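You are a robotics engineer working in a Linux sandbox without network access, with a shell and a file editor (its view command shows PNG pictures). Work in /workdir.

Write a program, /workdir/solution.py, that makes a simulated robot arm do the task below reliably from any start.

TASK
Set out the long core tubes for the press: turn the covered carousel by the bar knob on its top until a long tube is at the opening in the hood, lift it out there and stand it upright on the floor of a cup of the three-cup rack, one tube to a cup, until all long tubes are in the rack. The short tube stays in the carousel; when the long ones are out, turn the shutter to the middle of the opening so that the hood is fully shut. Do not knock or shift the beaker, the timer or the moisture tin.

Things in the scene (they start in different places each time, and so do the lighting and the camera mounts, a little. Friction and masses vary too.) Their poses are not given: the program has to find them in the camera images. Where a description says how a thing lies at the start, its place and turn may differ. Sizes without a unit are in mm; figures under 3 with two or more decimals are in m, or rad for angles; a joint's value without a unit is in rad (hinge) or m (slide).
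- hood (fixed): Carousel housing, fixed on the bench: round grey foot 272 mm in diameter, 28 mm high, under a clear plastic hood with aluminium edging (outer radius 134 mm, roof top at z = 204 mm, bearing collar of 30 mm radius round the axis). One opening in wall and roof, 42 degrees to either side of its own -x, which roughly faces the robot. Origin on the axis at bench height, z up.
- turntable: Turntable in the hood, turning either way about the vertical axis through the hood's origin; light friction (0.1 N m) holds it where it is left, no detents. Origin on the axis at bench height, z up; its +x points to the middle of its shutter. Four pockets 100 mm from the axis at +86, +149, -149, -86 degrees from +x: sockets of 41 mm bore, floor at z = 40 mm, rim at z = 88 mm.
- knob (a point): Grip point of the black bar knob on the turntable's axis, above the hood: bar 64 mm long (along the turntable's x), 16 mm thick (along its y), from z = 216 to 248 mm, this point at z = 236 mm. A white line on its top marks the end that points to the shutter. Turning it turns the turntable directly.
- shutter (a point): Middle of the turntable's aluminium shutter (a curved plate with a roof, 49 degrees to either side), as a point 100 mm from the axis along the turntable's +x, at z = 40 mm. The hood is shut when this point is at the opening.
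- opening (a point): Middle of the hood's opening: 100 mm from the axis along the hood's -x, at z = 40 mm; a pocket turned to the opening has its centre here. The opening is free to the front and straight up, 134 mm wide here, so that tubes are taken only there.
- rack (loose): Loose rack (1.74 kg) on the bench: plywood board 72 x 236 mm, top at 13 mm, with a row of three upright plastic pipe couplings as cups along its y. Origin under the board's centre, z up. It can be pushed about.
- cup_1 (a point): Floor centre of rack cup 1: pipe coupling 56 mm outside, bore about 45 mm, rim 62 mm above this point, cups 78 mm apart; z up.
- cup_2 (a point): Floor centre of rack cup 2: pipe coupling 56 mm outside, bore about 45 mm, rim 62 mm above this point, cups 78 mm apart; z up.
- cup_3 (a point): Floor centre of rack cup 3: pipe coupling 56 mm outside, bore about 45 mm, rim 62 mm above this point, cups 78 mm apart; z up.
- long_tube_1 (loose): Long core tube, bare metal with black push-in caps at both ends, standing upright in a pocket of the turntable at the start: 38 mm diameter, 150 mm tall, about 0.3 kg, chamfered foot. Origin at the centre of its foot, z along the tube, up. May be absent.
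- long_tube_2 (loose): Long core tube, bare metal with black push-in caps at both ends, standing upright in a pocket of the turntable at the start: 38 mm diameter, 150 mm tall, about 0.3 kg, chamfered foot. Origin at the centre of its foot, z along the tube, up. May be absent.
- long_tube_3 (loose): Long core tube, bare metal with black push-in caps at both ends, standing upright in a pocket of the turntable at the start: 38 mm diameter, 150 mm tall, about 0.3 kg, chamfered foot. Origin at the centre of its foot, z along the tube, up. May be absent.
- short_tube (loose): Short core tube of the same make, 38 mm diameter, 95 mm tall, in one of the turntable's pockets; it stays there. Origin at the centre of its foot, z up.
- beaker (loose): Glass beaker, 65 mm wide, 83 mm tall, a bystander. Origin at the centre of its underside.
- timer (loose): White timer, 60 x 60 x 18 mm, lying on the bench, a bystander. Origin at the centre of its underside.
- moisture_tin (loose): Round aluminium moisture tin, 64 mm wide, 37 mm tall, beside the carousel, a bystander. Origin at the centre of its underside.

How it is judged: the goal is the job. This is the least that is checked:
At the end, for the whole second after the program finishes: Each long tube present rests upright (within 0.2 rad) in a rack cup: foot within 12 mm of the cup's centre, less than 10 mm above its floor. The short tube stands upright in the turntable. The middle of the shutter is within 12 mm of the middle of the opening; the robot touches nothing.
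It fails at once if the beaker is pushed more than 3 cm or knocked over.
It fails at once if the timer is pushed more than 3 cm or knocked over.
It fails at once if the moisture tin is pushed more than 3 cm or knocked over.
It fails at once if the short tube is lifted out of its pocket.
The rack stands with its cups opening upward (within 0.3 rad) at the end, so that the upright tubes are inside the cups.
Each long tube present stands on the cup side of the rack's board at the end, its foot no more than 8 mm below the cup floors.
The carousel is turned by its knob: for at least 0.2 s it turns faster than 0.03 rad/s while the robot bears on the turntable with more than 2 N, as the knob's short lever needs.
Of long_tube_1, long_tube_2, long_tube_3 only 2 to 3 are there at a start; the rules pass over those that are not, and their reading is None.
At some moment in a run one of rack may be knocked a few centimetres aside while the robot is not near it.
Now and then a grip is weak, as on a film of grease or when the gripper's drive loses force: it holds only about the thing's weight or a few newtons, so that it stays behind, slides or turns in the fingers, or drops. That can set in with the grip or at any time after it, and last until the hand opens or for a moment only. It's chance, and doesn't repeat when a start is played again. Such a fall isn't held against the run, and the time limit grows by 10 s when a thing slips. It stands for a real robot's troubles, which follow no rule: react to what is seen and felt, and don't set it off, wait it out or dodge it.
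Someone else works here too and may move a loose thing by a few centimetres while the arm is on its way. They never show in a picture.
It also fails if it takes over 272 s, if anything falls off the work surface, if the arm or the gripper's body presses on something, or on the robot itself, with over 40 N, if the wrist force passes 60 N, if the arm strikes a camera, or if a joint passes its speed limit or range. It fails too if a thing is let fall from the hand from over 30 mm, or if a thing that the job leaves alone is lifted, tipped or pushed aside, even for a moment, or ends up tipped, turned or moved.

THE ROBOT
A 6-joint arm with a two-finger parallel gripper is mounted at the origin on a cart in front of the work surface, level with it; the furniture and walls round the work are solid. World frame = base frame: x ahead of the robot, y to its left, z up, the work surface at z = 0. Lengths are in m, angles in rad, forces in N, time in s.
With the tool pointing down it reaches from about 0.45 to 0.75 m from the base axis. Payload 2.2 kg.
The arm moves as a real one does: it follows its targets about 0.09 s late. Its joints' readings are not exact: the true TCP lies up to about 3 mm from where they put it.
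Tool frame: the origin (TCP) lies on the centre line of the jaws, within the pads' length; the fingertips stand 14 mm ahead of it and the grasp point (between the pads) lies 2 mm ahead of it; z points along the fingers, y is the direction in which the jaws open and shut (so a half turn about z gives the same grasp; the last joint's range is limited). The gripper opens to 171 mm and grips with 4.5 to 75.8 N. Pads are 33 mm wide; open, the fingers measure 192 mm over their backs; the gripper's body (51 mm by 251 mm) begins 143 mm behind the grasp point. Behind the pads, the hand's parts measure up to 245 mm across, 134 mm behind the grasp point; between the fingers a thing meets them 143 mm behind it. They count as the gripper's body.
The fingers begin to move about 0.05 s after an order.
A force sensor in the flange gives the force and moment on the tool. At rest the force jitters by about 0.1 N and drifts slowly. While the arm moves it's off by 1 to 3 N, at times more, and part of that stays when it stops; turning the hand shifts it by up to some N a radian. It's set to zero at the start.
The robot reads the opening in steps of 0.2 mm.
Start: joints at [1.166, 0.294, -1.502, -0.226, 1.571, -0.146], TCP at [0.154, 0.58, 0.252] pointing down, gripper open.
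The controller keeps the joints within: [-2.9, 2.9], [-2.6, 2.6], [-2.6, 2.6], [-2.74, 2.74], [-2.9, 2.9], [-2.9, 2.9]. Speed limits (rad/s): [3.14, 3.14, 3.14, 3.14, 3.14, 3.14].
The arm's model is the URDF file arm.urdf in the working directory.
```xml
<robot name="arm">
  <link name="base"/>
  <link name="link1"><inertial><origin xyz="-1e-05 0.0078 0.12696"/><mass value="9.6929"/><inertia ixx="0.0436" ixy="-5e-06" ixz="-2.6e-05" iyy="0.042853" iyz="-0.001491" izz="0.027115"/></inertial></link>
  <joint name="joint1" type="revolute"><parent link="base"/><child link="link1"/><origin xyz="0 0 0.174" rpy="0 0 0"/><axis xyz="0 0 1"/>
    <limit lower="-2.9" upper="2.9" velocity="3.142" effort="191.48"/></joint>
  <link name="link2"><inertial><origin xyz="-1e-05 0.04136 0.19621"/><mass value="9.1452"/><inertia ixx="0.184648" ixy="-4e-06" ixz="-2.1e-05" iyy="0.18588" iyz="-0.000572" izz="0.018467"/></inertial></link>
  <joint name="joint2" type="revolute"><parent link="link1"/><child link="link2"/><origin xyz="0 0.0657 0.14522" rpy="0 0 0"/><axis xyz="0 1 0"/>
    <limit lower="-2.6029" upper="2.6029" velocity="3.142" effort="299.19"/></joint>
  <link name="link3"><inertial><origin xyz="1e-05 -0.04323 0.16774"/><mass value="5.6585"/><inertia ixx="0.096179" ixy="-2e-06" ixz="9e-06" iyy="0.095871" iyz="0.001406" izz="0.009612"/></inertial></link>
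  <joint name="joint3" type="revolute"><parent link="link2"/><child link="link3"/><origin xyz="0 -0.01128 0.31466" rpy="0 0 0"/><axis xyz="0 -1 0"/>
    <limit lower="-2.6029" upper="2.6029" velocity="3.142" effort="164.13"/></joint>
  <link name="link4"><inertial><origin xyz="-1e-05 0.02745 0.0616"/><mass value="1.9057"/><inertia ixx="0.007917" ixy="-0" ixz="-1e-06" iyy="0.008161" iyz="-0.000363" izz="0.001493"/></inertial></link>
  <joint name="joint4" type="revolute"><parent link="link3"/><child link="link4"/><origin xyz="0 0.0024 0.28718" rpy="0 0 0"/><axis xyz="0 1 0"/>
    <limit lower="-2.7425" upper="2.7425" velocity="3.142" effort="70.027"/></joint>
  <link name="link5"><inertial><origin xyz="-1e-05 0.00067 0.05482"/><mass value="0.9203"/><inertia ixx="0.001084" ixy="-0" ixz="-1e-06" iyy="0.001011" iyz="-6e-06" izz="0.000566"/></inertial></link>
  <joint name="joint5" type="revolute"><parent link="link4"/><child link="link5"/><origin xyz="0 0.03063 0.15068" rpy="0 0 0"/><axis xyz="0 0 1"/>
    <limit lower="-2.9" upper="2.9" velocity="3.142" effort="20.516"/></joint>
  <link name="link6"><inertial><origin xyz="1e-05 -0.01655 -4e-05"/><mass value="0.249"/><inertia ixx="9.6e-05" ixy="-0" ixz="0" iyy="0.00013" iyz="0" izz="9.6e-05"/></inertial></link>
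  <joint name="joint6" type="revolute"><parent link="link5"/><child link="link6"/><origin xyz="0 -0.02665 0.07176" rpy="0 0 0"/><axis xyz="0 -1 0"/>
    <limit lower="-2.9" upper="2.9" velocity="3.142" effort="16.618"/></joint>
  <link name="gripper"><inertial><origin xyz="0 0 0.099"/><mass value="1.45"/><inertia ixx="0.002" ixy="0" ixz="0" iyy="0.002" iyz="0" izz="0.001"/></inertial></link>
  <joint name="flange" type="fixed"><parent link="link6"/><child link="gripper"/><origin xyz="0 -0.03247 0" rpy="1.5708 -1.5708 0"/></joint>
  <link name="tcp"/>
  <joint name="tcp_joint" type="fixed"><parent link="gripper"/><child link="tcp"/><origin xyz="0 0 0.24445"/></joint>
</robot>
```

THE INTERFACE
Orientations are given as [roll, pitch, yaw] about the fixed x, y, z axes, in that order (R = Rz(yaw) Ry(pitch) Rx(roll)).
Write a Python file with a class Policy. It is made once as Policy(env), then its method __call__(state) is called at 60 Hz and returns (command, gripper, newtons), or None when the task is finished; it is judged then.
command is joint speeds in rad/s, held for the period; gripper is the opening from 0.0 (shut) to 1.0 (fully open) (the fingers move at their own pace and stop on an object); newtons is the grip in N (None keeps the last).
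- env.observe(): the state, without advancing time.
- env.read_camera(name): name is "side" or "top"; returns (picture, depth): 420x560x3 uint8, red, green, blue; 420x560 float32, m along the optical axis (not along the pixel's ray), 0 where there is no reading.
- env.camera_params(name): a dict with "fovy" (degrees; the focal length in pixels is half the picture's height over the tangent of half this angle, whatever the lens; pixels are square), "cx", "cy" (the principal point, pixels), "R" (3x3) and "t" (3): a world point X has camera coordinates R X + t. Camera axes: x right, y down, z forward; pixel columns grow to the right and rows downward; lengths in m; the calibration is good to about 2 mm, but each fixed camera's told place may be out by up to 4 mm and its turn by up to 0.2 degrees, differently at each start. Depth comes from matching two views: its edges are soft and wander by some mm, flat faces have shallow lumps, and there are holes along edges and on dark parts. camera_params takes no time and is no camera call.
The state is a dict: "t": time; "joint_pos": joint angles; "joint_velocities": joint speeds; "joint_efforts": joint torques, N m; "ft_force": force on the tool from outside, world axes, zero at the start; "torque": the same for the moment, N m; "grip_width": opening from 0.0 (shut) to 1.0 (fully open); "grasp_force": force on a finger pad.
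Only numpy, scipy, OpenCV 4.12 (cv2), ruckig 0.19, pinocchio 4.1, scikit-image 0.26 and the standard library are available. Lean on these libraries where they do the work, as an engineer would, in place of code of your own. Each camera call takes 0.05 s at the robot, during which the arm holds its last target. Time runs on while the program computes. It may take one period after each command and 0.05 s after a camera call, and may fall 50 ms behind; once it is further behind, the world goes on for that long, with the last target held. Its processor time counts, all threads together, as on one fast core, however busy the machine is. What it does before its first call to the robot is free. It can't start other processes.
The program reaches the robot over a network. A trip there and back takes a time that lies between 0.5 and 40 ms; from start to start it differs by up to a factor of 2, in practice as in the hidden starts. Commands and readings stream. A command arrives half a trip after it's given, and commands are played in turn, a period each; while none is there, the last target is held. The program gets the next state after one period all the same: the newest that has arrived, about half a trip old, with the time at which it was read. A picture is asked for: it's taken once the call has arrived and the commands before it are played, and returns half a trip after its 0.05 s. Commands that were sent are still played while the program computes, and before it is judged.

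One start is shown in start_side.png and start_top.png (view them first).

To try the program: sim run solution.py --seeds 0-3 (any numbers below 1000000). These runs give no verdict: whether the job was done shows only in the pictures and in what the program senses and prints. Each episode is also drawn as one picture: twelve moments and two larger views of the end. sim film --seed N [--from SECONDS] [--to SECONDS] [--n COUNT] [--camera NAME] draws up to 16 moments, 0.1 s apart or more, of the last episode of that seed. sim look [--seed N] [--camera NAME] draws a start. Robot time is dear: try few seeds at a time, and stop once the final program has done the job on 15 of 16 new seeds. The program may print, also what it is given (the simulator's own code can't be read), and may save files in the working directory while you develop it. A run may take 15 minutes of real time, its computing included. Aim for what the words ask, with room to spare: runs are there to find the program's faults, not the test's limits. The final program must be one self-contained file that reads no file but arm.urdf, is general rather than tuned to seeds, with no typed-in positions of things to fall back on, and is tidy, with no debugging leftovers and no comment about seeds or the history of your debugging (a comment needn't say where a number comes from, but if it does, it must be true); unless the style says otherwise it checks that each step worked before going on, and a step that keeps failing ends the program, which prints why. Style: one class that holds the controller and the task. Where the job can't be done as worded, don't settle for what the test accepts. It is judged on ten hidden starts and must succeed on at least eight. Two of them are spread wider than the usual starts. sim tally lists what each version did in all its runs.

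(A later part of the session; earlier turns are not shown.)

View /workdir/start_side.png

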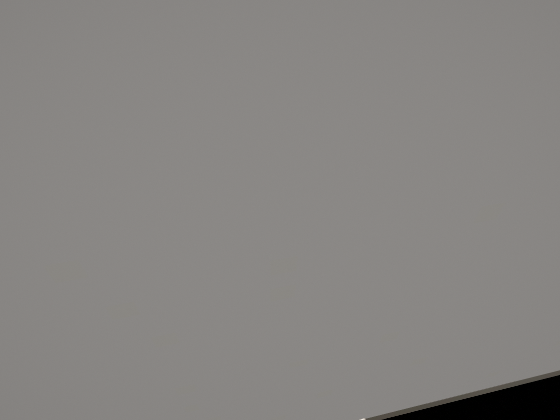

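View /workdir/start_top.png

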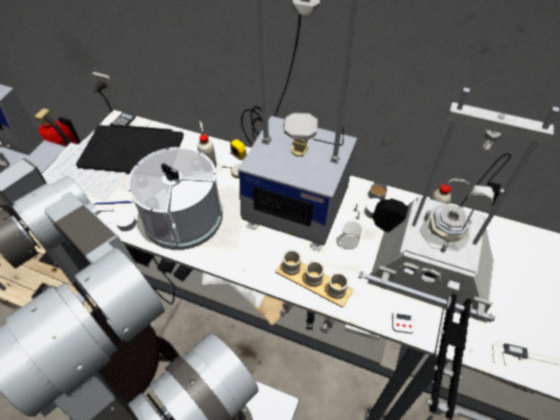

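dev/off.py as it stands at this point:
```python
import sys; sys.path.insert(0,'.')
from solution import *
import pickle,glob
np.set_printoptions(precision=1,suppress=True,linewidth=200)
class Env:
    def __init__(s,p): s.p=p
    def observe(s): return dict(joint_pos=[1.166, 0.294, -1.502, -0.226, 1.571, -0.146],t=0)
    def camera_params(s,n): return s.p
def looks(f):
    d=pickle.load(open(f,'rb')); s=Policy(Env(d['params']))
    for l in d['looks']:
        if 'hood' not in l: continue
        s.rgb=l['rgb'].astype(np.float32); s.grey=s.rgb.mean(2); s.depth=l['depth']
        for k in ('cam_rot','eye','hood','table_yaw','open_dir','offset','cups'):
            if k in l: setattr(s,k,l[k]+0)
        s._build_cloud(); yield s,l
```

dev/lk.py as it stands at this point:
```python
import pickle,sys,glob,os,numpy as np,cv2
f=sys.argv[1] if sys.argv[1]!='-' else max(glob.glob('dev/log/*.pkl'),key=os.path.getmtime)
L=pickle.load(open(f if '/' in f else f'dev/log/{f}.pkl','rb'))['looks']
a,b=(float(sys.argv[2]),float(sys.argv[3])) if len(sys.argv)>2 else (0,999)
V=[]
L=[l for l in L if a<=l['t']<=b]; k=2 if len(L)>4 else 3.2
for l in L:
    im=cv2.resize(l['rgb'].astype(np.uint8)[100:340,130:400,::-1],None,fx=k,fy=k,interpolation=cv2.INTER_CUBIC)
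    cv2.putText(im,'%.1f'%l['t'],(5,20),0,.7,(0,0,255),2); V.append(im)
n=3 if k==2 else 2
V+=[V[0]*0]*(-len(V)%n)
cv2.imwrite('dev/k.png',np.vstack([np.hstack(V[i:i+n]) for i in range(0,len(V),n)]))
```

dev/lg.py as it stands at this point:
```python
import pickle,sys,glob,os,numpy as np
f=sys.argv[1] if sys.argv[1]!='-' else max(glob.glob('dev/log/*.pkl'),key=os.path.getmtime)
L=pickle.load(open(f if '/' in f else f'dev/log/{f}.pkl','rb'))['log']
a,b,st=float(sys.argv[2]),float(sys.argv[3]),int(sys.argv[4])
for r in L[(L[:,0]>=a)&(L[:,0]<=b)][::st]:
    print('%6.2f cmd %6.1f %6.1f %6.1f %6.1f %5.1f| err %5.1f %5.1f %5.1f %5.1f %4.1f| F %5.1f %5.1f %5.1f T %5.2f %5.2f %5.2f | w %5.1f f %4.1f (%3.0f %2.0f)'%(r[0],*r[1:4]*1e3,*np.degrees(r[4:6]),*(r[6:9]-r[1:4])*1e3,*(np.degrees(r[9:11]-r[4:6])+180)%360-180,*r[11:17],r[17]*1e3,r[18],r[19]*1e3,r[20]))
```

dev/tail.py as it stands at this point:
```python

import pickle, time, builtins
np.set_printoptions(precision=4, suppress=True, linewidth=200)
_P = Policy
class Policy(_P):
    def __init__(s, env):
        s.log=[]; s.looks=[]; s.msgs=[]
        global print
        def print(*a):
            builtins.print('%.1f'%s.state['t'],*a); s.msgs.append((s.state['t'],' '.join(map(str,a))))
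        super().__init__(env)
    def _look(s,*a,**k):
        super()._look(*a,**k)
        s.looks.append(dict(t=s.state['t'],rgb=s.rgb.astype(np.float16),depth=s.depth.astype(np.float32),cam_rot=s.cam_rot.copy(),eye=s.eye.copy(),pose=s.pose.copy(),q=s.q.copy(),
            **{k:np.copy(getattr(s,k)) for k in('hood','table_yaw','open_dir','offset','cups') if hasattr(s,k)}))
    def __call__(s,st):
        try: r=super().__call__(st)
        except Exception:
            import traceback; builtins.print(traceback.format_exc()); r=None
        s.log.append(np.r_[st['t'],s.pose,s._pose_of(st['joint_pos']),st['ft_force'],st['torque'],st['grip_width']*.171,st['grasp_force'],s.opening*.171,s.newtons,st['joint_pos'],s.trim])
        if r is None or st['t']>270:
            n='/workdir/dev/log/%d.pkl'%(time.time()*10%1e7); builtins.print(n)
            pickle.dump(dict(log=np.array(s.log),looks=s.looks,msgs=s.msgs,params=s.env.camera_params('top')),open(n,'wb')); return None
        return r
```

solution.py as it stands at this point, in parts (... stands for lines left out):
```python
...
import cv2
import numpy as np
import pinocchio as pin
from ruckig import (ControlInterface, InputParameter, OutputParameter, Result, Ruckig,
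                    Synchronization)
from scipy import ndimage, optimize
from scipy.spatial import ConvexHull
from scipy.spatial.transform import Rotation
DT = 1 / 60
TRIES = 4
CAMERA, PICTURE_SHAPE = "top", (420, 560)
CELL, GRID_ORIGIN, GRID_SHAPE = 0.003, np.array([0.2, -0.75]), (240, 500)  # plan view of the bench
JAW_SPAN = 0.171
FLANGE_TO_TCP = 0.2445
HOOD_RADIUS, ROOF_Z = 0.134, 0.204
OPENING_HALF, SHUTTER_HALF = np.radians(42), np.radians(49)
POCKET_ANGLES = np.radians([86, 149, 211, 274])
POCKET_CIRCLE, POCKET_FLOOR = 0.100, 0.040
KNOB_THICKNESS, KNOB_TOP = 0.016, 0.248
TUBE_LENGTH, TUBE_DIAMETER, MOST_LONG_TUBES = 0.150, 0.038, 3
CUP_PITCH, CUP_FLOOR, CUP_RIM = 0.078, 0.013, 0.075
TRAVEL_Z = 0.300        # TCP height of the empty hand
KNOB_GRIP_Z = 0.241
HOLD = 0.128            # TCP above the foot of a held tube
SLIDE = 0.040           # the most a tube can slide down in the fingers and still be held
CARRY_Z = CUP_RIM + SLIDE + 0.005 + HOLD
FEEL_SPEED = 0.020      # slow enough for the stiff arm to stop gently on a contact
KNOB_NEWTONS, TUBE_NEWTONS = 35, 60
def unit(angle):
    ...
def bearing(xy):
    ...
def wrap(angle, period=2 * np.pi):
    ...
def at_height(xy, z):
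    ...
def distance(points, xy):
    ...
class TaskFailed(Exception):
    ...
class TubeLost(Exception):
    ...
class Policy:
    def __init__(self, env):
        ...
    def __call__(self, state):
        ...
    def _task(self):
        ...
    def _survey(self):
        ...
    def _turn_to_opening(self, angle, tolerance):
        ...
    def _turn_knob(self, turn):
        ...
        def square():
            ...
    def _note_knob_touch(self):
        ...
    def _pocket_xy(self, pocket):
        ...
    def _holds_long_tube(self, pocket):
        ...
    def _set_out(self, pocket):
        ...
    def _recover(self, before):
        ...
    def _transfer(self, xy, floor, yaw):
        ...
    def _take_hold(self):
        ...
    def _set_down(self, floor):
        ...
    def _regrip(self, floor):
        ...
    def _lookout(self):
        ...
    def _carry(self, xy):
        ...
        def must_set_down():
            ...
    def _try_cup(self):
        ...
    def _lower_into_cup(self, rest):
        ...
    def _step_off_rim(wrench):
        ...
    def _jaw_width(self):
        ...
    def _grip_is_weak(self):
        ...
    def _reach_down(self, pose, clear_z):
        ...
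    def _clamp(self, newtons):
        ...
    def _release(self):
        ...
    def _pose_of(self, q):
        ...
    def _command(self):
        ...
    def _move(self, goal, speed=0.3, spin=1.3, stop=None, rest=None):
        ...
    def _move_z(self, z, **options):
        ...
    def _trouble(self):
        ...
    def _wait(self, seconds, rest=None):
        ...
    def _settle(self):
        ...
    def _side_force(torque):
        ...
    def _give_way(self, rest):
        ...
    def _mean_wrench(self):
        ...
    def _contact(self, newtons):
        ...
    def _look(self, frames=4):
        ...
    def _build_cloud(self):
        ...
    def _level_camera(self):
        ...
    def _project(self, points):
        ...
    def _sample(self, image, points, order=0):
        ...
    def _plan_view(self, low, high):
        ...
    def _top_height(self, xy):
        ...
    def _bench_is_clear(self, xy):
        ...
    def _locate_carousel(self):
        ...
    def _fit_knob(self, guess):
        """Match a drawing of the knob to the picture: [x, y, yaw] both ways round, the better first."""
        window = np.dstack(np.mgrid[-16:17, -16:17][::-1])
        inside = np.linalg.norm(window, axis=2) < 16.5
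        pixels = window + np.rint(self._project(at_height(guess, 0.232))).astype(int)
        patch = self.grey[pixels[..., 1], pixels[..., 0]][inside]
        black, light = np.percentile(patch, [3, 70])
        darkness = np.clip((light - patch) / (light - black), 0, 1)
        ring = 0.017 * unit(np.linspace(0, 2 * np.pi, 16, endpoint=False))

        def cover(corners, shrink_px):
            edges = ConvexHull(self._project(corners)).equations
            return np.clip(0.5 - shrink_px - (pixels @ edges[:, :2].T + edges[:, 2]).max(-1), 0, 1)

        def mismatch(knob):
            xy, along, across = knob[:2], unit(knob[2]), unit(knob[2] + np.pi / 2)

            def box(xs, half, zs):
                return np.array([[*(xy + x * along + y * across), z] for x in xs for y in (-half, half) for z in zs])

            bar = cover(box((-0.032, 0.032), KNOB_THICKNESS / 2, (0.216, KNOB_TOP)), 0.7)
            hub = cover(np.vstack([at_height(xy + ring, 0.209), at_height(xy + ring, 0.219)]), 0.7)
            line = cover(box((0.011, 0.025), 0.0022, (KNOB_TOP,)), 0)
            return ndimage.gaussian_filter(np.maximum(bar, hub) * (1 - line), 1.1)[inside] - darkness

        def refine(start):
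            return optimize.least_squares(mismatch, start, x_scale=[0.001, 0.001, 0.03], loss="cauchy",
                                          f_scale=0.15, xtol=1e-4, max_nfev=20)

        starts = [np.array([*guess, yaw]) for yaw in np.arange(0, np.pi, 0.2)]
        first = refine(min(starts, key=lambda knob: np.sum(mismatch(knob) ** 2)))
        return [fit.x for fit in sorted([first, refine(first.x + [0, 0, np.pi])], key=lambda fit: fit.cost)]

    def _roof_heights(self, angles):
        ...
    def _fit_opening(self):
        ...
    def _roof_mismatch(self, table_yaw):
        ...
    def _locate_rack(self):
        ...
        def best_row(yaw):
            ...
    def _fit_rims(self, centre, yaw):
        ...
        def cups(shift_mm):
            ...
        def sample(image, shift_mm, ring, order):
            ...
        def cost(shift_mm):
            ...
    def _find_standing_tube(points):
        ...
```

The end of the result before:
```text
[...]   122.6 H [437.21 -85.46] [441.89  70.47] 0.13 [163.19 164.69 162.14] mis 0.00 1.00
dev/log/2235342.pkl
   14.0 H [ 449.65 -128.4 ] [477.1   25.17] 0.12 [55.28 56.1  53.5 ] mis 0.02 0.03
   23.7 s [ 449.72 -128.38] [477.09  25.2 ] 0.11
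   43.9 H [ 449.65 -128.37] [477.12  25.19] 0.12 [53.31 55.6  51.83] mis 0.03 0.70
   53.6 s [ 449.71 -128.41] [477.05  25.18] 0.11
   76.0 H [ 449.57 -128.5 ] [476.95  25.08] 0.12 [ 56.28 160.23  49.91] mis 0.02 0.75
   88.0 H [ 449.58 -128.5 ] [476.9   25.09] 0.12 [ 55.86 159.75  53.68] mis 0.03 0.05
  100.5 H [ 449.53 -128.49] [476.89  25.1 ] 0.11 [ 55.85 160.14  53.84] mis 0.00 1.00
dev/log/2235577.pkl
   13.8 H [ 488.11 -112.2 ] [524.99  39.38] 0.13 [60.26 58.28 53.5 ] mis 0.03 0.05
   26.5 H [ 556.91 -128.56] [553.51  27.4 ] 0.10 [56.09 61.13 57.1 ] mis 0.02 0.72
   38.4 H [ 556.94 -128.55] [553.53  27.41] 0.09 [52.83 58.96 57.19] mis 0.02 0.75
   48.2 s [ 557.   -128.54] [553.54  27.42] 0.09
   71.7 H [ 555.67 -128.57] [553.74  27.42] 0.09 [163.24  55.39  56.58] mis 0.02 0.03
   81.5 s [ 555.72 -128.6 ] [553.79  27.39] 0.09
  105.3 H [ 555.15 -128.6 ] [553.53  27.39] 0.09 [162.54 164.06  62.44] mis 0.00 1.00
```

```bash
cd /workdir; cat > dev/e3.py <<'E'
from off import *
V=[];D=[]
for f in sorted(glob.glob('dev/log/*.pkl'))[1:8]:
    row=[]
    for s,l in looks(f):
        if l['pose'][1]<.5: continue
        k=s._fit_knob(s.hood)[0]
        u,v=s._project(at_height(s.hood,.232)).round().astype(int)
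        im=cv2.resize(s.rgb[v-16:v+17,u-16:u+17,::-1].astype(np.uint8),None,fx=7,fy=7,interpolation=0)
        e,n=unit(s.table_yaw),unit(s.table_yaw+np.pi/2)
        for z in(.248,):
            P=s._project(at_height(np.array([s.hood+a*.032*e+b*.008*n for a,b in((1,1),(1,-1),(-1,-1),(-1,1))]),z))
            cv2.polylines(im,[((P-[u-16,v-16]+.5)*7).astype(np.int32)],True,(0,0,255))
        cv2.putText(im,'%.0f'%np.degrees(wrap(k[2]-s.table_yaw)),(2,14),0,.5,(255,0,0),1); row.append(im)
    V.append(np.hstack(row[:5]))
cv2.imwrite('dev/k.png',np.vstack(V))
E
python dev/e3.py; mkdir dev/old; mv dev/log/*.pkl dev/old/
sed -i 's/np.r_\[st\[.t.\],s.pose,s._pose_of(st\[.joint_pos.\]),/np.r_[st["t"],s.pose,0,s._pose_of(st["joint_pos"]),0,/; s/s.opening\*.171/s.jaw_target/; s/rgb=s.rgb.astype(np.float16)/rgb=np.dstack([s.grey.astype(np.float16)]*3)/; s/if hasattr(s,k)/if getattr(s,k,None) is not None/' dev/tail.py
cat > dev/probe.py <<'E'

_Q=Policy
class Policy(_Q):
    def _lower_into_cup(s, rest):
        r=yield from super()._lower_into_cup(rest)
        print('foot',r,round((s.pose[2]-HOLD)*1e3,1),'off',s.offset*1e3,s.cup_offset*1e3,'at',s.pose[:2])
        if r and s.pose[2]-HOLD<.02 and not s.filled.any():
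            p=s.pose.copy(); yield from s._move_z(p[2]+.03,speed=.05); yield from s._settle(); c=s.pose.copy(); out=[]
            for d in np.array([[1,0],[-1,0],[0,1],[0,-1]]):
                yield from s._move(c,speed=.05); yield from s._wait(.3)
                z=s._side_force((yield from s._mean_wrench())[3:]); hit=[]
                def stop():
                    if -(s._side_force(s.state['torque'])-z)@d>2: hit.append(s._pose_of(s.state['joint_pos'])[:2]@abs(d)); return True
                yield from s._move(c+[*(d*.009),0,0],speed=.005,stop=stop)
                out.append((hit[0]-c[:2]@abs(d))*1e3 if hit else np.nan)
            print('PROBE',np.round(out,1),'centre',np.round([out[0]+out[1],out[2]+out[3]],1)/2)
            yield from s._move(c,speed=.05); yield from s._move(p,speed=.02)
        return r
E
time dev/go 6-11 dev/probe.py | cut -c1-250
```

View /workdir/dev/k.png

```text
seed 6: ran (120.27 s, 1.16 s of it while the program computed)
  peaks (forces smoothed over 0.04 s; joint_speed as a share of its limit): {'wrist_N': 25.97, 'joint_speed': 0.61}; upsets: ['rack knocked at 8.3 s']
  printed:
    28.5 foot True 67.8 off [ 9.5349 -0.3549] [0. 0.] at [ 0.4587 -0.1286]
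    34.1 foot True 10.6 off [ 9.5349 -0.3549] [-1.3157 -2.1258] at [ 0.4573 -0.1307]
    41.7 PROBE [ 1.5 -6.1  3.1 -2.2] centre [-2.3   0.45]
    78.1 foot True 10.4 off [ 9.5494 -0.4135] [-1.3157 -2.1258] at [ 0.4708 -0.0541]
    118.6 Done: 2 long tubes are in the rack and the hood is shut.
    /workdir/dev/log/2240275.pkl
seed 7: ran (120.17 s, 1.13 s of it while the program computed)
  peaks (forces smoothed over 0.04 s; joint_speed as a share of its limit): {'wrist_N': 23.9, 'joint_speed': 0.65}; upsets: ['rack knocked at 13.2 s']
  printed:
    41.2 foot True 67.8 off [ 9.7808 -0.4585] [0. 0.] at [ 0.4161 -0.1287]
    46.8 foot True 10.8 off [ 9.7808 -0.4585] [-1.1262 -2.232 ] at [ 0.4148 -0.1309]
    54.8 PROBE [ 0.9  nan  4.1 -1.2] centre [ nan 1.45]
    91.0 foot True 10.4 off [ 9.8202 -0.4709] [-1.1262 -2.232 ] at [ 0.4061 -0.0535]
    118.5 Done: 2 long tubes are in the rack and the hood is shut.
    /workdir/dev/log/2240308.pkl
seed 8: ran (51.44 s, 0.33 s of it while the program computed)
  peaks (forces smoothed over 0.04 s; joint_speed as a share of its limit): {'wrist_N': 25.61, 'joint_speed': 0.65}; upsets: ['rack knocked at 26.5 s', 'rack was moved 16 mm at 30.3 s']
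  printed:
    32.3 foot True 7.1 off [5.4496 4.6293] [0. 0.] at [ 0.4785 -0.1155]
    44.1 PROBE [nan nan nan nan] centre [nan nan]
    49.8 The tube is not in the rack yet.
    49.8 Stopped: a dropped tube was not found where it can be picked up.
    /workdir/dev/log/2239745.pkl
seed 9: ran (139.09 s, 1.25 s of it while the program computed)
  peaks (forces smoothed over 0.04 s; joint_speed as a share of its limit): {'wrist_N': 23.2, 'joint_speed': 0.46}; upsets: ['rack knocked at 44.5 s']
  printed:
    31.0 foot True 10.3 off [-2.6153 -2.6206] [0. 0.] at [ 0.4904 -0.1139]
    39.1 PROBE [ 3.7 -4.2  3.7 -3.1] centre [-0.25  0.3 ]
    87.1 foot True 11.3 off [-2.6542 -2.5863] [0. 0.] at [ 0.4695 -0.0588]
    121.7 foot True 11.4 off [-2.6664 -2.5834] [0. 0.] at [0.4685 0.019 ]
    137.4 Done: 3 long tubes are in the rack and the hood is shut.
    /workdir/dev/log/2240510.pkl
seed 10: ran (138.32 s, 1.32 s of it while the program computed)
  peaks (forces smoothed over 0.04 s; joint_speed as a share of its limit): {'wrist_N': 24.21, 'joint_speed': 0.64}; upsets: ['rack knocked at 53.4 s']
  printed:
    31.5 foot True 10.6 off [5.7572 4.9717] [0. 0.] at [ 0.4836 -0.0843]
    41.1 PROBE [ nan  nan  0.5 -5.3] centre [  nan -2.45]
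    76.7 foot True 10.4 off [5.7704 4.9584] [0. 0.] at [0.5103 0.0414]
    121.0 foot True 10.4 off [5.7987 4.9657] [0. 0.] at [0.5157 0.1191]
    136.7 Done: 3 long tubes are in the rack and the hood is shut.
    /workdir/dev/log/2240862.pkl
seed 11: ran (117.72 s, 1.15 s of it while the program computed)
  peaks (forces smoothed over 0.04 s; joint_speed as a share of its limit): {'wrist_N': 16.91, 'joint_speed': 0.64}; upsets: ['rack knocked at 29.2 s']
  printed:
    40.0 foot True 67.8 off [10.7519  2.0599] [0. 0.] at [ 0.5059 -0.0648]
    45.6 foot True 10.4 off [10.7519  2.0599] [-1.4127 -2.0626] at [ 0.5044 -0.0669]
    53.3 PROBE [ 2.5 -4.8  1.8 -4.1] centre [-1.15 -1.15]
    88.5 foot True 10.6 off [10.7659  2.0575] [-1.4127 -2.0626] at [0.4961 0.0106]
    116.1 Done: 2 long tubes are in the rack and the hood is shut.
    /workdir/dev/log/2241261.pkl
seed 6 drawn, picture: /workdir/pics/film_28_6.png
seed 7 drawn, picture: /workdir/pics/film_28_7.png
seed 8 drawn, picture: /workdir/pics/film_28_8.png
seed 9 drawn, picture: /workdir/pics/film_28_9.png
seed 10 drawn, picture: /workdir/pics/film_28_10.png
seed 11 drawn, picture: /workdir/pics/film_28_11.png
6 run

real	3m54.210s
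user	0m0.040s
sys	0m0.012s
```

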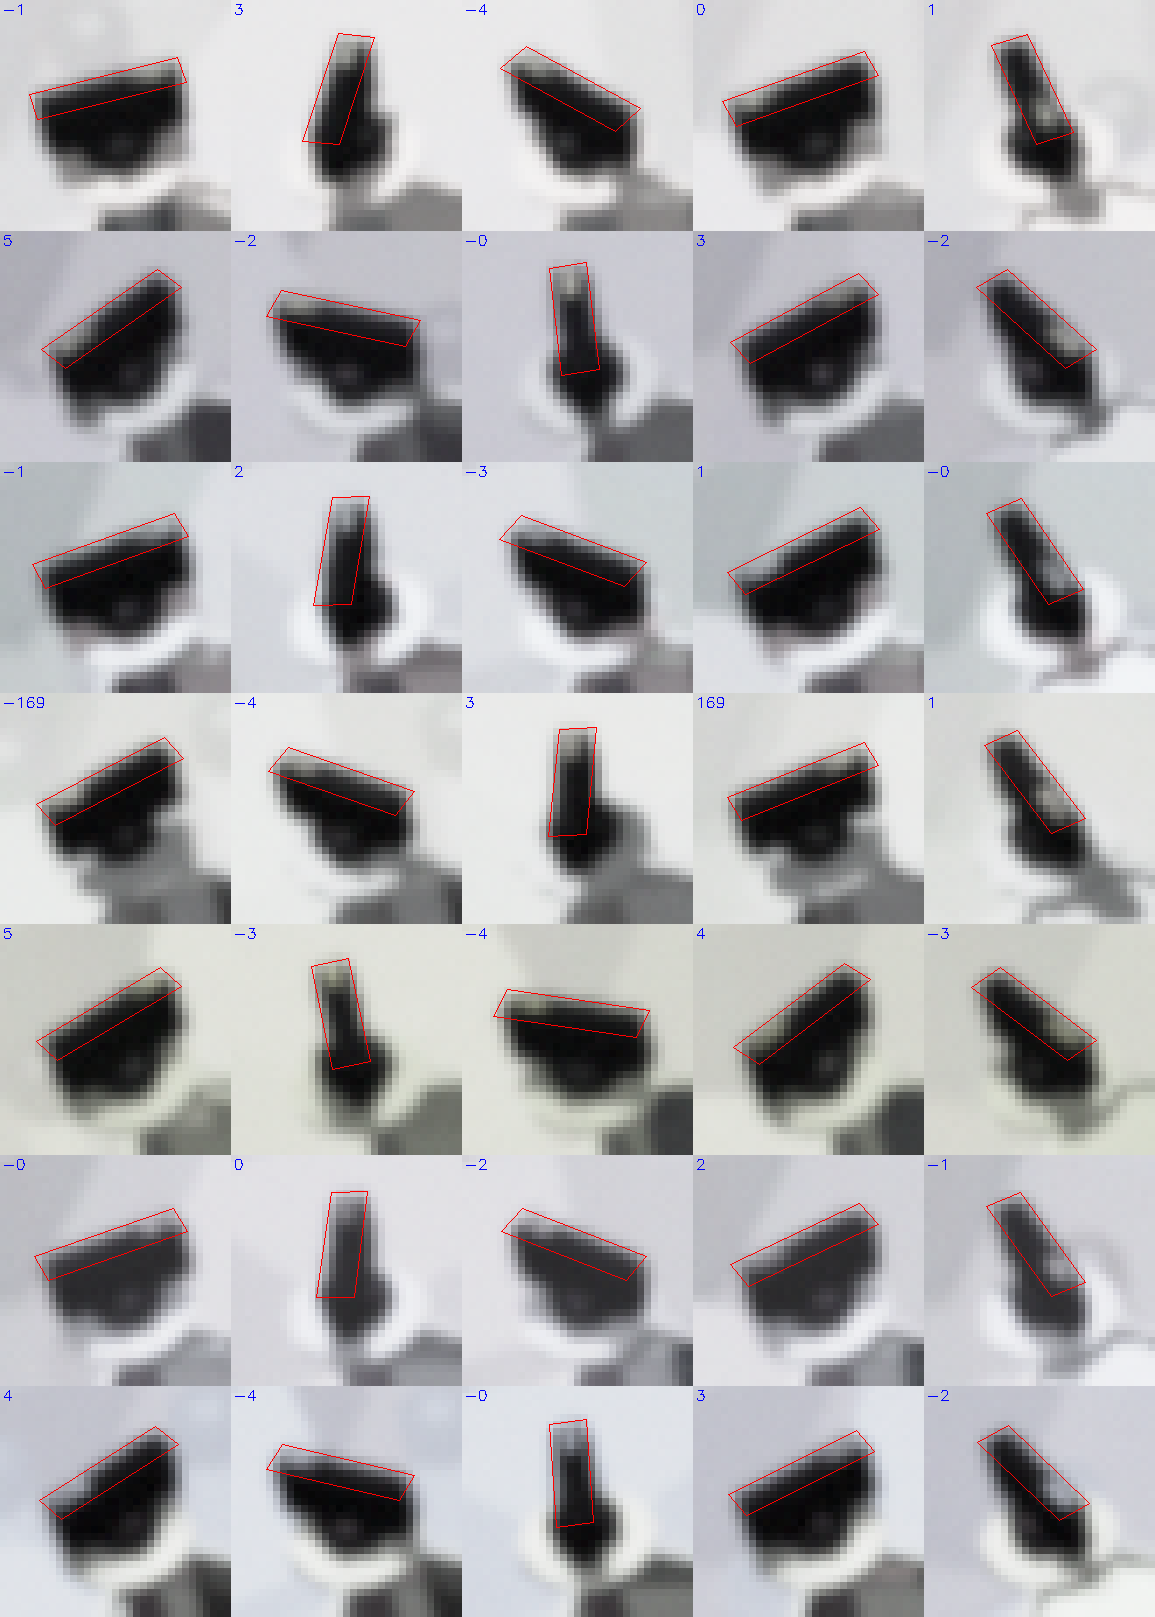

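```bash
cd /workdir; python dev/lg.py 2239745 25.5 36 12; echo; python dev/lg.py 2240862 32 37.5 12; python dev/lk.py 2239745 10 99
```

View /workdir/dev/k.png

```text
 25.50 cmd  478.6 -115.5  248.0   -0.0   0.0| err  -0.3  -0.2  -0.6  -0.0  0.0| F  -2.6   8.7  -3.5 T -0.11  0.04 -0.09 | w  37.1 f 60.0 (  0 60)
 25.70 cmd  478.6 -115.5  248.0   -0.0   0.0| err  -0.3   0.1  -0.6  -0.0  0.0| F  -2.7   8.6  -3.2 T -0.01  0.02 -0.07 | w  37.1 f 60.0 (  0 60)
 25.90 cmd  478.6 -115.5  248.0   -0.0   0.0| err  -0.0   0.0  -0.0  -0.0  0.0| F  -2.9   8.6  -3.3 T -0.04 -0.01 -0.10 | w  37.1 f 60.0 (  0 60)
 26.10 cmd  478.6 -115.5  247.9   -0.0   0.0| err   0.0  -0.1   0.3  -0.0  0.0| F  -2.8   8.6  -3.2 T -0.03  0.01 -0.09 | w  37.1 f 60.0 (  0 60)
 26.30 cmd  478.6 -115.5  244.2   -0.0   0.0| err   1.2  -0.7   4.3  -0.0  0.0| F  -2.2   8.2  -2.4 T -0.05 -0.03 -0.11 | w  37.1 f 60.0 (  0 60)
 26.50 cmd  478.6 -115.5  240.2   -0.0   0.0| err  -0.0  -0.2   2.3  -0.0  0.0| F  -2.2   9.0  -3.1 T -0.04  0.03 -0.10 | w  37.1 f 60.0 (  0 60)
 26.70 cmd  478.6 -115.5  236.2   -0.0   0.0| err   0.1  -0.2   2.3  -0.0  0.0| F  -2.9   8.7  -2.9 T -0.00 -0.00 -0.10 | w  37.1 f 60.0 (  0 60)
 26.90 cmd  478.6 -115.5  232.2   -0.0   0.0| err   0.0  -0.2   2.2  -0.0  0.0| F  -2.9   8.9  -2.9 T -0.03  0.02 -0.08 | w  37.1 f 60.0 (  0 60)
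 27.10 cmd  478.6 -115.5  228.2   -0.0   0.0| err   0.0  -0.2   2.2  -0.0  0.0| F  -2.8   8.0  -2.7 T -0.02  0.01 -0.10 | w  37.1 f 60.0 (  0 60)
 27.30 cmd  478.6 -115.5  224.2   -0.0   0.0| err   0.0  -0.2   2.2  -0.0  0.0| F  -2.1   8.8  -3.6 T -0.03  0.02 -0.08 | w  37.1 f 60.0 (  0 60)
 27.50 cmd  478.6 -115.5  220.2   -0.0   0.0| err   0.0  -0.2   2.2  -0.0  0.0| F  -2.4   8.6  -2.9 T -0.02  0.03 -0.08 | w  37.1 f 60.0 (  0 60)
 27.70 cmd  478.6 -115.5  216.2   -0.0   0.0| err   0.0  -0.2   2.2  -0.0  0.0| F  -2.9   8.4  -2.9 T -0.04 -0.00 -0.08 | w  37.1 f 60.0 (  0 60)
 27.90 cmd  478.6 -115.5  212.2   -0.0   0.0| err   0.0  -0.2   2.2  -0.0  0.0| F  -2.7   8.4  -2.9 T -0.02  0.03 -0.09 | w  37.1 f 60.0 (  0 60)
 28.10 cmd  478.6 -115.5  208.2   -0.0   0.0| err   0.0  -0.2   2.2  -0.0  0.0| F  -2.9   7.9  -2.9 T -0.03  0.01 -0.09 | w  37.1 f 60.0 (  0 60)
 28.30 cmd  478.6 -115.5  204.2   -0.0   0.0| err   0.0  -0.2   2.2  -0.0  0.0| F  -2.7   8.2  -3.1 T -0.02  0.02 -0.09 | w  37.1 f 60.0 (  0 60)
 28.50 cmd  478.6 -115.5  200.2   -0.0   0.0| err   0.0  -0.2   2.2  -0.0  0.0| F  -2.7   8.4  -3.1 T -0.03  0.01 -0.10 | w  37.1 f 60.0 (  0 60)
 28.70 cmd  478.6 -115.5  196.2   -0.0   0.0| err   0.0  -0.2   2.2  -0.0  0.0| F  -2.7   8.3  -3.2 T -0.03  0.03 -0.09 | w  37.1 f 60.0 (  0 60)
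 28.90 cmd  478.6 -115.5  192.2   -0.0   0.0| err   0.0  -0.2   2.2  -0.0  0.0| F  -2.3   8.1  -3.2 T -0.03  0.00 -0.09 | w  37.1 f 60.0 (  0 60)
 29.10 cmd  478.6 -115.5  188.2   -0.0   0.0| err   0.1  -0.2   2.2  -0.0  0.0| F  -2.7   8.5  -3.2 T -0.02  0.02 -0.10 | w  37.1 f 60.0 (  0 60)
 29.30 cmd  478.6 -115.5  184.2   -0.0   0.0| err   0.1  -0.2   2.2  -0.0  0.0| F  -2.5   8.7  -3.3 T -0.04  0.00 -0.08 | w  37.1 f 60.0 (  0 60)
 29.50 cmd  478.6 -115.5  180.2   -0.0   0.0| err   0.1  -0.2   2.2  -0.0  0.0| F  -3.0   7.9  -3.2 T -0.03 -0.00 -0.09 | w  37.1 f 60.0 (  0 60)
 29.70 cmd  478.6 -115.5  176.2   -0.0   0.0| err   0.1  -0.2   2.2  -0.0  0.0| F  -2.4   8.4  -2.6 T -0.02  0.01 -0.10 | w  37.1 f 60.0 (  0 60)
 29.90 cmd  478.6 -115.5  172.2   -0.0   0.0| err   0.1  -0.2   2.2  -0.0  0.0| F  -2.8   8.0  -2.6 T -0.02  0.01 -0.09 | w  37.1 f 60.0 (  0 60)
 30.10 cmd  478.6 -115.5  168.2   -0.0   0.0| err   0.0  -0.3   2.2  -0.0  0.0| F  -2.6   8.7  -2.7 T -0.02  0.01 -0.09 | w  37.1 f 60.0 (  0 60)
 30.30 cmd  478.6 -115.5  164.2   -0.0   0.0| err   0.1  -0.3   2.2  -0.0  0.0| F  -3.4   8.1  -2.7 T -0.03  0.01 -0.10 | w  37.1 f 60.0 (  0 60)
 30.50 cmd  478.6 -115.5  160.2   -0.0   0.0| err   0.1  -0.3   2.2  -0.0  0.0| F  -2.6   8.2  -3.2 T -0.02  0.02 -0.10 | w  37.1 f 60.0 (  0 60)
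 30.70 cmd  478.6 -115.5  156.2   -0.0   0.0| err   0.1  -0.3   2.2  -0.0  0.0| F  -2.3   8.8  -3.7 T -0.02  0.02 -0.11 | w  37.1 f 60.0 (  0 60)
 30.90 cmd  478.6 -115.5  152.2   -0.0   0.0| err   0.1  -0.3   2.2  -0.0  0.0| F  -2.8   8.3  -3.2 T -0.03  0.02 -0.10 | w  37.1 f 60.0 (  0 60)
 31.10 cmd  478.6 -115.5  148.2   -0.0   0.0| err   0.1  -0.3   2.2  -0.0  0.0| F  -2.4   8.6  -2.9 T -0.03  0.00 -0.10 | w  37.1 f 60.0 (  0 60)
 31.30 cmd  478.6 -115.5  144.2   -0.0   0.0| err   0.1  -0.3   2.2  -0.0  0.0| F  -2.7   8.2  -2.9 T -0.03  0.01 -0.08 | w  37.1 f 60.0 (  0 60)
 31.50 cmd  478.6 -115.5  142.6   -0.0   0.0| err  -0.3  -0.1   0.1  -0.0  0.0| F  -2.2   8.5  -3.7 T -0.01  0.05 -0.09 | w  37.1 f 60.0 (  0 60)
 31.70 cmd  478.6 -115.5  140.6   -0.0   0.0| err   0.4  -0.4   1.6  -0.0  0.0| F  -2.3   8.7  -2.6 T -0.03  0.00 -0.11 | w  37.1 f 60.0 (  0 60)
 31.90 cmd  478.6 -115.5  138.6   -0.0   0.0| err   0.0  -0.3   1.2  -0.0  0.0| F  -2.5   8.1  -3.3 T -0.04  0.02 -0.09 | w  37.1 f 60.0 (  0 60)
 32.10 cmd  478.6 -115.5  136.6   -0.0   0.0| err   0.0  -0.3   1.2  -0.0  0.0| F  -2.7   8.5  -3.5 T -0.03  0.00 -0.09 | w  37.1 f 60.0 (  0 60)
 32.30 cmd  478.5 -115.5  135.1   -0.0   0.0| err   1.3  -0.6   1.9  -0.0  0.0| F  -4.6   9.3   5.7 T  0.56  0.80 -0.06 | w  37.1 f 59.9 (  0 60)
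 32.50 cmd  478.5 -115.5  142.2   -0.0   0.0| err   0.3  -0.4  -5.0  -0.0  0.0| F  -1.7   7.4  -1.2 T -0.23 -0.46 -0.10 | w  37.1 f 60.0 (  0 60)
 32.70 cmd  478.5 -115.5  152.2   -0.0   0.0| err  -0.3  -0.1  -5.4  -0.0  0.0| F  -1.7   8.3  -2.0 T  0.00 -0.05 -0.09 | w  37.1 f 60.0 (  0 60)
 32.90 cmd  478.5 -115.5  162.2   -0.0   0.0| err  -0.3  -0.2  -4.9  -0.0  0.0| F  -2.6   7.7  -3.5 T -0.05  0.02 -0.07 | w  37.1 f 59.9 (  0 60)
 33.10 cmd  478.5 -115.5  165.1   -0.0   0.0| err   0.8  -0.6   1.1  -0.0  0.0| F  -2.1   8.8  -2.5 T -0.03 -0.03 -0.10 | w  37.1 f 60.0 (  0 60)
 33.30 cmd  478.5 -115.5  165.1   -0.0   0.0| err   0.3  -0.4   0.8  -0.0  0.0| F  -2.2   8.5  -3.0 T -0.06 -0.04 -0.09 | w  37.1 f 60.0 (  0 60)
 33.50 cmd  478.5 -115.5  165.1   -0.0   0.0| err   0.1  -0.3   0.4  -0.0  0.0| F  -2.6   8.3  -3.2 T -0.06 -0.02 -0.10 | w  37.1 f 59.9 (  0 60)
 33.70 cmd  478.5 -115.5  165.1   -0.0   0.0| err  -0.0  -0.2   0.0  -0.0  0.0| F  -2.6   8.1  -3.3 T -0.03  0.02 -0.08 | w  37.1 f 60.0 (  0 60)
 33.90 cmd  478.5 -115.5  165.1   -0.0   0.0| err   0.1  -0.2   0.1  -0.0  0.0| F  -2.4   8.4  -3.2 T -0.02  0.01 -0.10 | w  37.1 f 60.0 (  0 60)
 34.10 cmd  478.5 -115.5  165.1   -0.0   0.0| err   0.0  -0.2   0.0  -0.0  0.0| F  -2.8   8.2  -3.5 T -0.05  0.01 -0.10 | w  37.1 f 60.0 (  0 60)
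 34.30 cmd  479.4 -115.5  165.1   -0.0   0.0| err  -1.0   0.1  -0.6   0.0  0.0| F  -2.5   8.6  -3.4 T -0.03  0.01 -0.10 | w  37.1 f 59.9 (  0 60)
 34.50 cmd  480.4 -115.5  165.1   -0.0   0.0| err  -0.6   0.0  -0.3   0.0  0.0| F  -2.5   8.7  -2.8 T -0.03 -0.01 -0.10 | w  37.1 f 59.9 (  0 60)
 34.70 cmd  481.4 -115.5  165.1   -0.0   0.0| err  -0.4  -0.1  -0.0   0.0  0.0| F  -3.0   8.7  -3.4 T -0.04  0.01 -0.08 | w  37.1 f 59.9 (  0 60)
 34.90 cmd  482.4 -115.5  165.1   -0.0   0.0| err  -0.4  -0.0  -0.0   0.0  0.0| F  -2.9   8.5  -3.7 T -0.03  0.02 -0.09 | w  37.1 f 60.0 (  0 60)
 35.10 cmd  483.4 -115.5  165.1   -0.0   0.0| err  -0.4  -0.0  -0.1   0.0  0.0| F  -2.4   8.2  -3.3 T -0.02  0.01 -0.09 | w  37.1 f 59.9 (  0 60)
 35.30 cmd  484.4 -115.5  165.1   -0.0   0.0| err  -0.4  -0.0  -0.1   0.0  0.0| F  -2.7   8.5  -3.1 T -0.03  0.02 -0.09 | w  37.1 f 60.0 (  0 60)
 35.50 cmd  485.4 -115.5  165.1   -0.0   0.0| err  -0.5  -0.0  -0.1   0.0  0.0| F  -2.7   8.4  -3.1 T -0.03  0.01 -0.08 | w  37.1 f 60.0 (  0 60)
 35.70 cmd  486.4 -115.5  165.1   -0.0   0.0| err  -0.5  -0.0  -0.1   0.0  0.0| F  -2.9   8.5  -3.5 T -0.04  0.02 -0.09 | w  37.1 f 59.9 (  0 60)
 35.90 cmd  487.4 -115.5  165.1   -0.0   0.0| err  -0.5  -0.0  -0.1   0.0  0.0| F  -2.5   8.4  -3.3 T -0.03 -0.00 -0.08 | w  37.1 f 60.0 (  0 60)

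 32.00 cmd  483.6  -84.3  159.9   -0.0   0.0| err  -0.1  -0.2  -5.3  -0.0  0.0| F   2.8   1.8  -3.4 T -0.14  0.16  0.04 | w  37.1 f 60.0 (  0 60)
 32.20 cmd  483.6  -84.3  168.3   -0.0   0.0| err  -0.2  -0.1  -3.9  -0.0  0.0| F   2.0   1.4  -3.9 T -0.08  0.11  0.02 | w  37.1 f 60.0 (  0 60)
 32.40 cmd  483.6  -84.3  168.6   -0.0   0.0| err   0.3  -0.3   0.6  -0.0  0.0| F   2.5   1.9  -3.3 T -0.08  0.01  0.00 | w  37.1 f 60.0 (  0 60)
 32.60 cmd  483.6  -84.3  168.6   -0.0   0.0| err   0.1  -0.1   0.4  -0.0  0.0| F   1.9   1.7  -3.3 T -0.05  0.06  0.01 | w  37.1 f 60.0 (  0 60)
 32.80 cmd  483.6  -84.3  168.6   -0.0   0.0| err  -0.1  -0.1  -0.0  -0.0  0.0| F   2.2   2.1  -3.4 T -0.08  0.07  0.01 | w  37.1 f 60.0 (  0 60)
 33.00 cmd  483.6  -84.3  168.6   -0.0   0.0| err  -0.1  -0.1  -0.1  -0.0  0.0| F   1.8   1.9  -3.0 T -0.06  0.06  0.01 | w  37.1 f 60.0 (  0 60)
 33.20 cmd  483.6  -84.3  168.6   -0.0   0.0| err  -0.0  -0.1  -0.1  -0.0  0.0| F   1.9   2.1  -3.2 T -0.07  0.06  0.01 | w  37.1 f 60.0 (  0 60)
 33.40 cmd  484.0  -84.3  168.6   -0.0   0.0| err  -0.3  -0.0  -0.0  -0.0  0.0| F   1.6   1.9  -3.0 T -0.07  0.05  0.00 | w  37.1 f 60.0 (  0 60)
 33.60 cmd  485.0  -84.3  168.6   -0.0   0.0| err  -1.3   0.1  -0.9   0.0  0.0| F   2.1   1.5  -3.5 T -0.17  0.17  0.03 | w  37.1 f 60.0 (  0 60)
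 33.80 cmd  486.0  -84.3  168.6   -0.0   0.0| err  -0.8  -0.1  -0.3   0.0  0.0| F   1.9   1.4  -3.1 T -0.20  0.24  0.02 | w  37.1 f 60.0 (  0 60)
 34.00 cmd  487.0  -84.3  168.6   -0.0   0.0| err  -0.5  -0.2  -0.1   0.0  0.0| F   1.8   1.4  -2.9 T -0.18  0.25  0.02 | w  37.1 f 60.0 (  0 60)
 34.20 cmd  488.0  -84.3  168.6   -0.0   0.0| err  -0.5  -0.2  -0.1   0.0  0.0| F   1.5   1.5  -2.8 T -0.21  0.26  0.02 | w  37.1 f 60.0 (  0 60)
 34.40 cmd  489.0  -84.3  168.6   -0.0   0.0| err  -0.5  -0.1  -0.1  -0.0  0.0| F   1.6   1.2  -2.4 T -0.25  0.26  0.02 | w  37.1 f 60.0 (  0 60)
 34.60 cmd  490.0  -84.3  168.6   -0.0   0.0| err  -0.6  -0.1  -0.1  -0.0  0.0| F   1.5   1.1  -3.1 T -0.26  0.25  0.04 | w  37.1 f 60.0 (  0 60)
 34.80 cmd  491.0  -84.3  168.6   -0.0   0.0| err  -0.6  -0.1  -0.1  -0.0  0.0| F   1.9   1.3  -2.9 T -0.29  0.26  0.03 | w  37.1 f 60.0 (  0 60)
 35.00 cmd  492.0  -84.3  168.6   -0.0   0.0| err  -0.6  -0.1  -0.2  -0.0  0.0| F   1.3   1.4  -2.6 T -0.30  0.27  0.02 | w  37.1 f 60.0 (  0 60)
 35.20 cmd  492.6  -84.3  168.6   -0.0   0.0| err  -0.2  -0.0  -0.2   0.0  0.0| F   1.2   0.9  -2.6 T -0.32  0.27  0.02 | w  37.1 f 60.0 (  0 60)
 35.40 cmd  485.7  -84.3  168.6   -0.0   0.0| err   5.6   0.3  -0.2   0.0  0.0| F   3.0   1.3  -2.9 T -0.23 -0.09  0.01 | w  37.1 f 60.0 (  0 60)
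 35.60 cmd  483.6  -84.3  168.6   -0.0   0.0| err  -0.0   0.6   0.1   0.0  0.0| F   2.7   1.3  -3.5 T -0.33  0.01  0.04 | w  37.1 f 60.0 (  0 60)
 35.80 cmd  483.6  -84.3  168.6   -0.0   0.0| err   0.1   0.4   0.2   0.0  0.0| F   2.9   1.8  -3.1 T -0.14  0.04  0.03 | w  37.1 f 60.0 (  0 60)
 36.00 cmd  483.6  -84.3  168.6   -0.0   0.0| err  -0.1   0.3  -0.2   0.0  0.0| F   2.7   1.5  -3.1 T -0.08  0.06  0.02 | w  37.1 f 60.0 (  0 60)
 36.20 cmd  482.8  -84.3  168.6   -0.0   0.0| err   0.7   0.0  -0.2   0.0  0.0| F   2.8   2.2  -2.9 T -0.09  0.05  0.02 | w  37.1 f 60.0 (  0 60)
 36.40 cmd  481.8  -84.3  168.6   -0.0   0.0| err   0.6  -0.0  -0.4  -0.0  0.0| F   3.1   1.8  -3.2 T -0.16 -0.08  0.02 | w  37.1 f 60.0 (  0 60)
 36.60 cmd  480.8  -84.3  168.6   -0.0   0.0| err   0.6  -0.1  -0.1  -0.0  0.0| F   2.6   1.3  -3.0 T -0.17 -0.10  0.02 | w  37.1 f 60.0 (  0 60)
 36.80 cmd  479.8  -84.3  168.6   -0.0   0.0| err   0.6  -0.1  -0.1  -0.0  0.0| F   3.2   1.5  -2.9 T -0.17 -0.09  0.03 | w  37.1 f 60.0 (  0 60)
 37.00 cmd  478.8  -84.3  168.6   -0.0   0.0| err   0.6  -0.1  -0.1  -0.0  0.0| F   3.2   1.0  -2.7 T -0.16 -0.14  0.02 | w  37.1 f 60.0 (  0 60)
 37.20 cmd  477.8  -84.3  168.6   -0.0   0.0| err   0.5  -0.0  -0.1  -0.0  0.0| F   3.2   1.5  -2.8 T -0.18 -0.13  0.03 | w  37.1 f 60.0 (  0 60)
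 37.40 cmd  476.8  -84.3  168.6   -0.0   0.0| err   0.5  -0.0  -0.1   0.0  0.0| F   3.6   1.7  -2.8 T -0.18 -0.12  0.02 | w  37.1 f 60.0 (  0 60)
```

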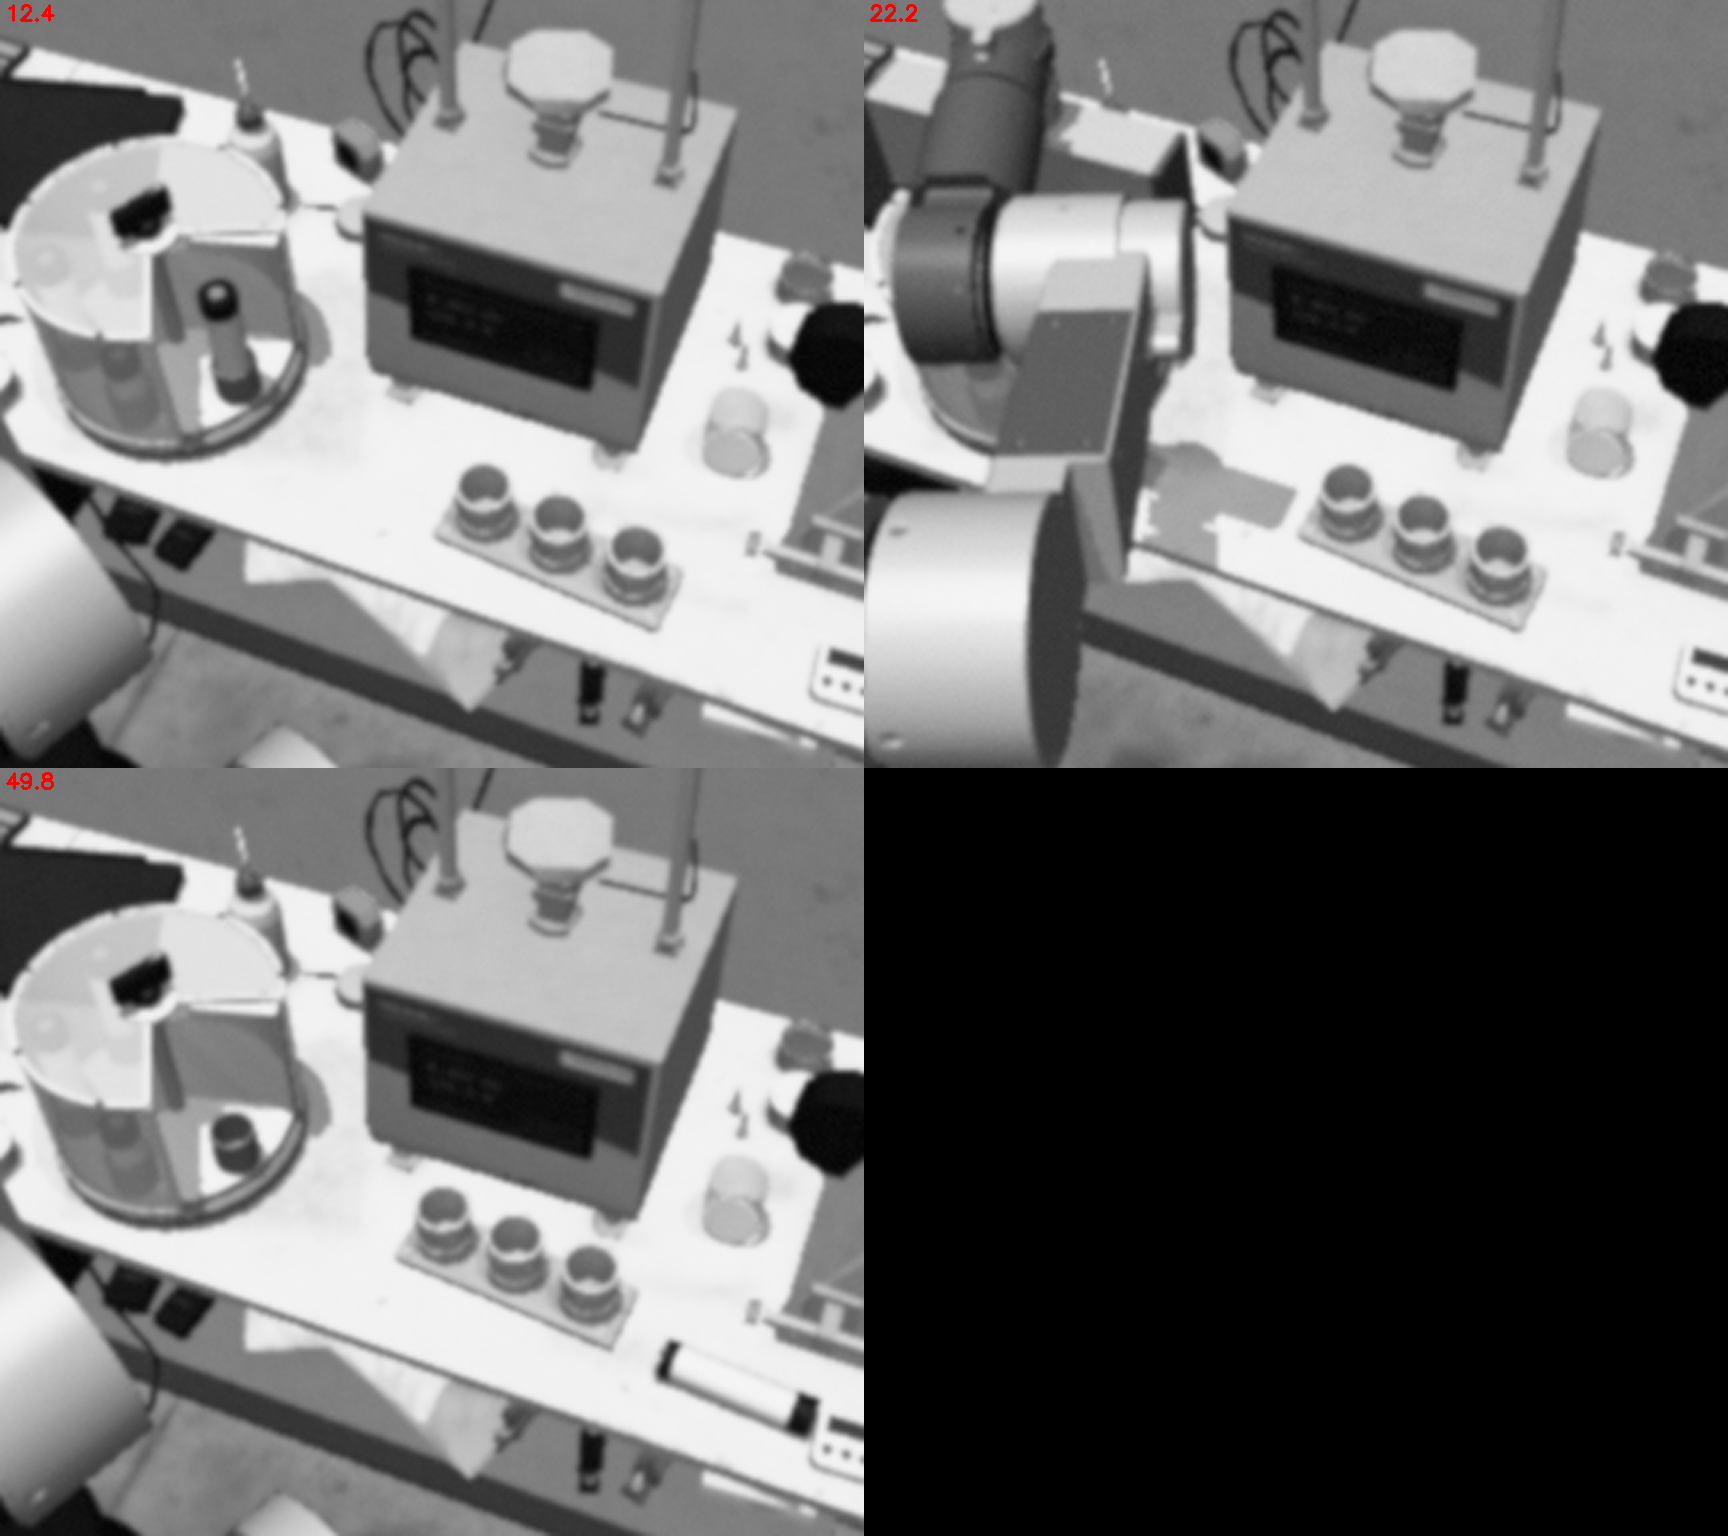

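```bash
cd /workdir; python - <<'E'
s=open('solution.py').read()
def rep(a,b,n=1):
    global s
    assert s.count(a)>=1,a
    s=s.replace(a,b)
rep('''        ring = 0.017 * unit(''','''        weight = np.where(window[..., 1] > 2, WW, 1.0)[inside]     # the knob's shadow falls below it
        ring = 0.017 * unit(''')
rep('''return ndimage.gaussian_filter(np.maximum(bar, hub) * (1 - line), 1.1)[inside] - darkness''','''return weight * (ndimage.gaussian_filter(np.maximum(bar, hub) * (1 - line), 1.1)[inside] - darkness)''')
open('solution.py','w').write(s)
E
cat > dev/e3.py <<'E'
from off import *
import solution
L=[]
import copy
for f in sorted(glob.glob('dev/old/*.pkl'))+sorted(glob.glob('dev/log/*.pkl')):
    d=pickle.load(open(f,'rb'))
    for l in d['looks']:
        if 'hood' in l and l['pose'][1]>.5:
            s=Policy(Env(d['params'])); s.grey=l['rgb'].astype(np.float32).mean(2); s.cam_rot=l['cam_rot']; s.eye=l['eye']; s.rays=None; L.append((s,l['hood'],l['table_yaw'],f))
for w in (1,.5,.3,.15,0.):
    solution.WW=w; E=[];X=[]
    for s,h,y,f in L:
        k=s._fit_knob(h+[.002,.004])[0]; E.append(np.degrees(wrap(k[2]-y))); X.append(k[:2]-h)
    E=np.array(E); e=wrap(E,180); X=np.array(X)*1e3; F=np.array([l[3] for l in L])
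    print(w,len(E),'flips',(abs(E)>90).sum(),'rms',e.std().round(1),'max',abs(e).max().round(1),X.mean(0),np.mean([X[F==f].std(0) for f in set(F)],0))
E
python dev/e3.py
```

```text
1 75 flips 4 rms 3.8 max 12.5 [-0.2 -0.3] [0.3 0.4]
0.5 75 flips 0 rms 2.3 max 5.3 [-0.2 -0.2] [0.4 0.5]
0.3 75 flips 0 rms 2.2 max 5.0 [-0.3 -0.1] [0.5 0.6]
0.15 75 flips 0 rms 2.1 max 4.9 [-0.3 -0.1] [0.6 0.6]
0.0 75 flips 0 rms 2.1 max 4.9 [-0.3 -0.1] [0.6 0.7]
```

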